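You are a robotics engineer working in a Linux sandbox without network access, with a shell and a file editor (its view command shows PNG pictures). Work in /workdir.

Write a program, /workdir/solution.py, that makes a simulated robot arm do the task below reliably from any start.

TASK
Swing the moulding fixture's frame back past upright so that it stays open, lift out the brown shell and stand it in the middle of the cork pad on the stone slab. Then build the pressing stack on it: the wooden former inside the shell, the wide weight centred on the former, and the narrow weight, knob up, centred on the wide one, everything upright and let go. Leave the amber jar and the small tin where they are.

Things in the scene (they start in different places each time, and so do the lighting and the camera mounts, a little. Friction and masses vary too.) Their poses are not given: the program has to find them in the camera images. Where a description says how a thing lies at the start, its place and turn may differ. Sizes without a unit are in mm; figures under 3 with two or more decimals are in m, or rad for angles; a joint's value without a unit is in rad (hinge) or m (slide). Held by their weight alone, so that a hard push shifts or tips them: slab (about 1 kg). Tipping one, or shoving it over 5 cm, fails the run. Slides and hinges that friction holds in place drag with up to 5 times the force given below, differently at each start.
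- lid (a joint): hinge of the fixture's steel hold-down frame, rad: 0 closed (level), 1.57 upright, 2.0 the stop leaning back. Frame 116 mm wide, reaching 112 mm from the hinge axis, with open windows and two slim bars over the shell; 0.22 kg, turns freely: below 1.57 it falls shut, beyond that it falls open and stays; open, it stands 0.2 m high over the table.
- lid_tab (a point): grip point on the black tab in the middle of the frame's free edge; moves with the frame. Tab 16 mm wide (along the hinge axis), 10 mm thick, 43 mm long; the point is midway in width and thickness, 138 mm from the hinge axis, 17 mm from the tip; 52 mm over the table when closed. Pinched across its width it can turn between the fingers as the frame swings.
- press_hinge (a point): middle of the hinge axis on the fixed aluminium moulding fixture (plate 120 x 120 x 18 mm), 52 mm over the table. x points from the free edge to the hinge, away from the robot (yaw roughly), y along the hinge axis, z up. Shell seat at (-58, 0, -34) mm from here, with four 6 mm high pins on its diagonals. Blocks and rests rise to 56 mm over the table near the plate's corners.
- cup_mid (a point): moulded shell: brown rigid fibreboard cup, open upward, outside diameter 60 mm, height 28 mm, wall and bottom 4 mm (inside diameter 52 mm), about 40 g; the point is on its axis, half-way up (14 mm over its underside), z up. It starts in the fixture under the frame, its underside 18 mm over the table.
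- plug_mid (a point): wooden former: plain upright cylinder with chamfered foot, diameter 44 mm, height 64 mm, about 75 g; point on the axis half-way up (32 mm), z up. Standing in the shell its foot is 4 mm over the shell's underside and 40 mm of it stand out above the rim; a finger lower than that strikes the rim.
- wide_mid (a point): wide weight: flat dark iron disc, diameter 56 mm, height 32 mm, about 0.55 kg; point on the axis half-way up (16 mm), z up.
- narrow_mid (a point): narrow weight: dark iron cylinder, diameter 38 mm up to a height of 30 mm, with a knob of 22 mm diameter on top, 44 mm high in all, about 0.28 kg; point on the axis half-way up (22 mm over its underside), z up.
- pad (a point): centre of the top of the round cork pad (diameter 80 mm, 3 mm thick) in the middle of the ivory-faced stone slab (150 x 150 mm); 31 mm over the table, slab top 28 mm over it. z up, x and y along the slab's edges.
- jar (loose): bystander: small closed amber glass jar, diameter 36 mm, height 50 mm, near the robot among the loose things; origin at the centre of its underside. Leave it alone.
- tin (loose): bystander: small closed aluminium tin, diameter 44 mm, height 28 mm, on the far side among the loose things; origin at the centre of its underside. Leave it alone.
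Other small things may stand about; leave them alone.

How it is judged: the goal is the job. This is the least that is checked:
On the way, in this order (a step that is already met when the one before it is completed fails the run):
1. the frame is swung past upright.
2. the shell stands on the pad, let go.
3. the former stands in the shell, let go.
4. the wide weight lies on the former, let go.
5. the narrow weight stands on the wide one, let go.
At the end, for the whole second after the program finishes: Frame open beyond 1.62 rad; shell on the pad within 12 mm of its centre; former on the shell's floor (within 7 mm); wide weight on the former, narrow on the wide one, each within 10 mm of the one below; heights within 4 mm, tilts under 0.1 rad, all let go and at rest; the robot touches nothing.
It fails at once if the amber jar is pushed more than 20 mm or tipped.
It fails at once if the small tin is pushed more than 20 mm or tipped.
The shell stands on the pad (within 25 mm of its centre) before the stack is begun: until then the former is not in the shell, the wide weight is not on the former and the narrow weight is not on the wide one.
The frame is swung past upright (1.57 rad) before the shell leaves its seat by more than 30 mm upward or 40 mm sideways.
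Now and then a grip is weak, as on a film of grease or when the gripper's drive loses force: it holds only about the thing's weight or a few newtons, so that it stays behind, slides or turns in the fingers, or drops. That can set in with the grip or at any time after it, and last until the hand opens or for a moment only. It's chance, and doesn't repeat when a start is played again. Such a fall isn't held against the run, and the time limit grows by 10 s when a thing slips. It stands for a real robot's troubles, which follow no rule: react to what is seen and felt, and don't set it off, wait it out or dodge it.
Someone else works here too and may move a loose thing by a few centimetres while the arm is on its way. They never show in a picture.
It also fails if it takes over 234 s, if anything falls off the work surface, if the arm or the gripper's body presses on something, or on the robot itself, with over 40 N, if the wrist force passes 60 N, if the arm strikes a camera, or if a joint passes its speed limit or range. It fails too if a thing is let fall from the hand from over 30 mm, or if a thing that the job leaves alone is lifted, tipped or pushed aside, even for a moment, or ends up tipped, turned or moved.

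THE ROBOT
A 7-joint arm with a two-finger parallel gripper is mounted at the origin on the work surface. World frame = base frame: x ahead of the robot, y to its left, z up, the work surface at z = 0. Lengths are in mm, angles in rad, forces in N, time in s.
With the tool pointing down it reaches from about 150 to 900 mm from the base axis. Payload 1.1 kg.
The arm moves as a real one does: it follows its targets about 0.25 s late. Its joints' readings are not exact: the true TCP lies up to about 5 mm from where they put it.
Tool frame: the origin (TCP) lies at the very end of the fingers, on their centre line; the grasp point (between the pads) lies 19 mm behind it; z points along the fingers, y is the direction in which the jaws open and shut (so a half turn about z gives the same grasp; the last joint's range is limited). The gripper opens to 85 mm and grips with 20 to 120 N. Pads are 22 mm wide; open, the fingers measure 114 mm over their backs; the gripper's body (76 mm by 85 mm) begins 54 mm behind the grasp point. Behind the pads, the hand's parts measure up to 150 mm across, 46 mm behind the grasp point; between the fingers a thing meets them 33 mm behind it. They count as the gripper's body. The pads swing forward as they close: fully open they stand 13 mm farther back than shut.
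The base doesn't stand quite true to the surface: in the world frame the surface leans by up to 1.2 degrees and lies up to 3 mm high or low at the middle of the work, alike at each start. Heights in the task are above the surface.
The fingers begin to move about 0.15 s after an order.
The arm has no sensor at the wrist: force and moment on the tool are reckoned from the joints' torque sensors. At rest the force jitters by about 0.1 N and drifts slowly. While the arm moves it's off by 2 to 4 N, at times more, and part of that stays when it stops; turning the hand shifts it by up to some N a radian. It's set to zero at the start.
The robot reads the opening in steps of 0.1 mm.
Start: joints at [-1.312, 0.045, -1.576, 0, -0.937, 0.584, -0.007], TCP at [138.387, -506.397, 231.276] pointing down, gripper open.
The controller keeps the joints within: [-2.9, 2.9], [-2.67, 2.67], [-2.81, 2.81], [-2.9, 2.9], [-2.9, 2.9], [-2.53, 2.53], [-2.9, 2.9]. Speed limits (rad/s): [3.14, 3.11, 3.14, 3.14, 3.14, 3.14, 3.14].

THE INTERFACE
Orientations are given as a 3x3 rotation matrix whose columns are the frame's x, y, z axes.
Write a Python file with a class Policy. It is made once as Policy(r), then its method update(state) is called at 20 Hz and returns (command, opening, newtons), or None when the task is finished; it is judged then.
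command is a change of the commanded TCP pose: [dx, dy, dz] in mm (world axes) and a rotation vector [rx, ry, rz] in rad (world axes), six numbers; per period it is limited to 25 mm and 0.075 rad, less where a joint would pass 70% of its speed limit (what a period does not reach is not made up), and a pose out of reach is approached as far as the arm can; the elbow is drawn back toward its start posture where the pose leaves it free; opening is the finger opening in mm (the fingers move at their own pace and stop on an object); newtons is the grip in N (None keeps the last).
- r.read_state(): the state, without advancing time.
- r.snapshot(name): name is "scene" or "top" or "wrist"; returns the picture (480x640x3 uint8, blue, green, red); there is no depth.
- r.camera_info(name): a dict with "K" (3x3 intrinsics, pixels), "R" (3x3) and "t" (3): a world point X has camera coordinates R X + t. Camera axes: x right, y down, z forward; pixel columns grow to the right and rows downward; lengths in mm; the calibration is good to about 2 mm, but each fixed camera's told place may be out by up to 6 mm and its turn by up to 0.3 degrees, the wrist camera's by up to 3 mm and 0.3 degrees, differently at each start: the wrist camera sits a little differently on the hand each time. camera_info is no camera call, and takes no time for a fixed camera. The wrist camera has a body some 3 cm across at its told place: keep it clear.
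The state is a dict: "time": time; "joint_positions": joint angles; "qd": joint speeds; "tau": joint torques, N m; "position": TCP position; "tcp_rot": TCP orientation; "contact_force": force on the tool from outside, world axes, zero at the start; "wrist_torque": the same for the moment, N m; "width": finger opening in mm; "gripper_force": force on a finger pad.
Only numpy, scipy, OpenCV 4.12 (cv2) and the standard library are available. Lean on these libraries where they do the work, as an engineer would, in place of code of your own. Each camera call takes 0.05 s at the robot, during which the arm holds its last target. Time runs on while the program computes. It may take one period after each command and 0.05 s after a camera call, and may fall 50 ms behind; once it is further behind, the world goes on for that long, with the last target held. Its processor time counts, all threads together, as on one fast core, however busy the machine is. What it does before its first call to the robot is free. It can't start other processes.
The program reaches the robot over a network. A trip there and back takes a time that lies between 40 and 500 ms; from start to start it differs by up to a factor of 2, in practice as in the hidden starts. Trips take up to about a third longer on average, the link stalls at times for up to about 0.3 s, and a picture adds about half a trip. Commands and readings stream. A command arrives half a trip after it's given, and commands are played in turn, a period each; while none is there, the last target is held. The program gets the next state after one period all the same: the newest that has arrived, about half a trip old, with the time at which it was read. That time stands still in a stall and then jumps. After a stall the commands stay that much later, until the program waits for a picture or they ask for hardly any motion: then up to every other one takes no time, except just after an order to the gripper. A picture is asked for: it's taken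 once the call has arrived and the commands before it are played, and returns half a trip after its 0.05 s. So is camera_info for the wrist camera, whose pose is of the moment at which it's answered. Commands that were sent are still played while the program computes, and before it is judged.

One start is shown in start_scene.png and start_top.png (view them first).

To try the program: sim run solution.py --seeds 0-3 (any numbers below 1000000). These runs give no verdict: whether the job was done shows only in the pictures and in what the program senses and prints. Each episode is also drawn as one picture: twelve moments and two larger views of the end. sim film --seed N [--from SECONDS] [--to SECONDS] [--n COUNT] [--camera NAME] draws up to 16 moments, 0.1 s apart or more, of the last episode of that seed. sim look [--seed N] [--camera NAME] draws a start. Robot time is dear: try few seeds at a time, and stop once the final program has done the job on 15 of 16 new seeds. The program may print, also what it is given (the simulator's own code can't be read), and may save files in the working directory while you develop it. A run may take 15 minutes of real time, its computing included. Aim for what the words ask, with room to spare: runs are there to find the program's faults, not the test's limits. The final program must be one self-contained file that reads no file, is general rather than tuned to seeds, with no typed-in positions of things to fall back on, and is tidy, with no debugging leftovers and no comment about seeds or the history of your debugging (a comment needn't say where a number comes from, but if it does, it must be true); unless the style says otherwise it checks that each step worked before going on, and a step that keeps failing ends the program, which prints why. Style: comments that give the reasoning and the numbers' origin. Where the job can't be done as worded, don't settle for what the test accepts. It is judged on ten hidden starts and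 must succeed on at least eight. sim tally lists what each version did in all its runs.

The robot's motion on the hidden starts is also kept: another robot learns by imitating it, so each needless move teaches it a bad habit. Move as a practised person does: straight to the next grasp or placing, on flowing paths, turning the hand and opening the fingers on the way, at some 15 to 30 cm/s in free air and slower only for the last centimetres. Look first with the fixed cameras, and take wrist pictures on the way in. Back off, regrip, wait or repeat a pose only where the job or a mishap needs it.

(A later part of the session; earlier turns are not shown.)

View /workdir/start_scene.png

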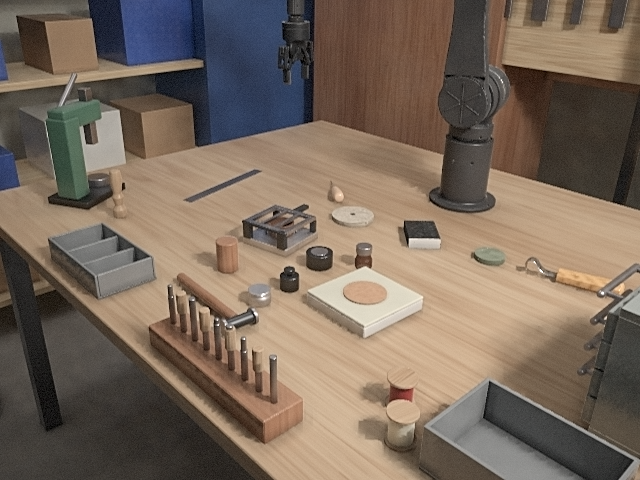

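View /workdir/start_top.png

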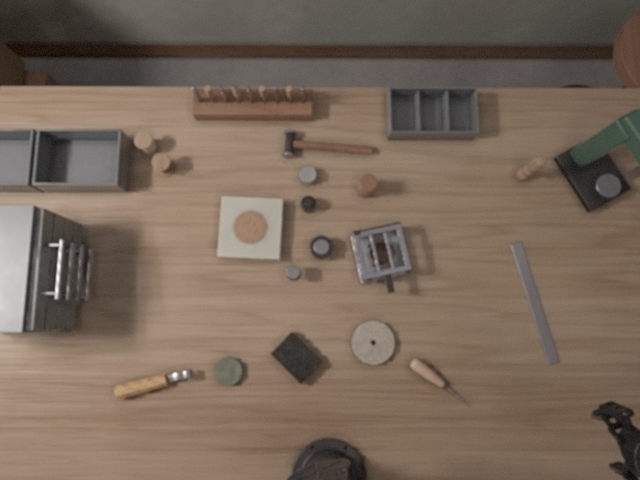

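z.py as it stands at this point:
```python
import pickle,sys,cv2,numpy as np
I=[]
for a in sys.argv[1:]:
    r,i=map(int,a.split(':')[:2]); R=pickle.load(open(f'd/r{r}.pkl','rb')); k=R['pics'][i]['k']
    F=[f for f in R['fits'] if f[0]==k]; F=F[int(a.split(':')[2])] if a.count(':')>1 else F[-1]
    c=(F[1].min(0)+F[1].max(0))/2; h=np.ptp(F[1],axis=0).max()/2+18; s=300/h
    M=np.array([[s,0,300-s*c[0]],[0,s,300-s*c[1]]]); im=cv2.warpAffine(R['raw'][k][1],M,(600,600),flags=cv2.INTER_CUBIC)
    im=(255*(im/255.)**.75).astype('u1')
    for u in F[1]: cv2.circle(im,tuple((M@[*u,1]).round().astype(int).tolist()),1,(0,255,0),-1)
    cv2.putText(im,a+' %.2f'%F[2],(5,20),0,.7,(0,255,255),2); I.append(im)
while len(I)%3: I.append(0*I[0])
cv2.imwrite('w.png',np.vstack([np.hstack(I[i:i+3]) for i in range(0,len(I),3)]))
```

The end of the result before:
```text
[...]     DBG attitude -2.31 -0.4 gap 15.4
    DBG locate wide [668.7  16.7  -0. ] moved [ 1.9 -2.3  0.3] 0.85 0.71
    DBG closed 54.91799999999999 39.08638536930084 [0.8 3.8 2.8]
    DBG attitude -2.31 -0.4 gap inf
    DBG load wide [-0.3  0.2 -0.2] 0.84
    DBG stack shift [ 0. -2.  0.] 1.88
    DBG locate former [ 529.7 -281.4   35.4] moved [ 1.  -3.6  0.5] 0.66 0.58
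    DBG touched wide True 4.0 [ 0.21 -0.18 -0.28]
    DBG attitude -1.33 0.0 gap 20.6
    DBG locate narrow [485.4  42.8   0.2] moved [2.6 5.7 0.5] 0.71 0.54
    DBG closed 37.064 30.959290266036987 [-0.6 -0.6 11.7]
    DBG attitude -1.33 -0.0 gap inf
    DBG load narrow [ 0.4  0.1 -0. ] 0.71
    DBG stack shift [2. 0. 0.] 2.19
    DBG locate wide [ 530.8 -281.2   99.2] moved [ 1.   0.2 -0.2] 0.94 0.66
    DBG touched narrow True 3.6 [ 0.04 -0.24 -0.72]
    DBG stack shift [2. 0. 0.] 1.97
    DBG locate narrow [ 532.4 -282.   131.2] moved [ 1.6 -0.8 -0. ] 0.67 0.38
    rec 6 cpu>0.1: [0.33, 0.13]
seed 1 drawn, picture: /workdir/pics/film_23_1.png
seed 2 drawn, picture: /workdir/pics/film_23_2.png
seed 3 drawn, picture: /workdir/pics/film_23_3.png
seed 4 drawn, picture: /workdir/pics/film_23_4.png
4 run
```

```bash
cd /workdir; python3 z.py 8:4:0 8:4:1 8:6:0 8:6:1 8:6 9:4 7:6 6:6 7:3
```

View /workdir/w.png

View /workdir/pics/film_23_4.png

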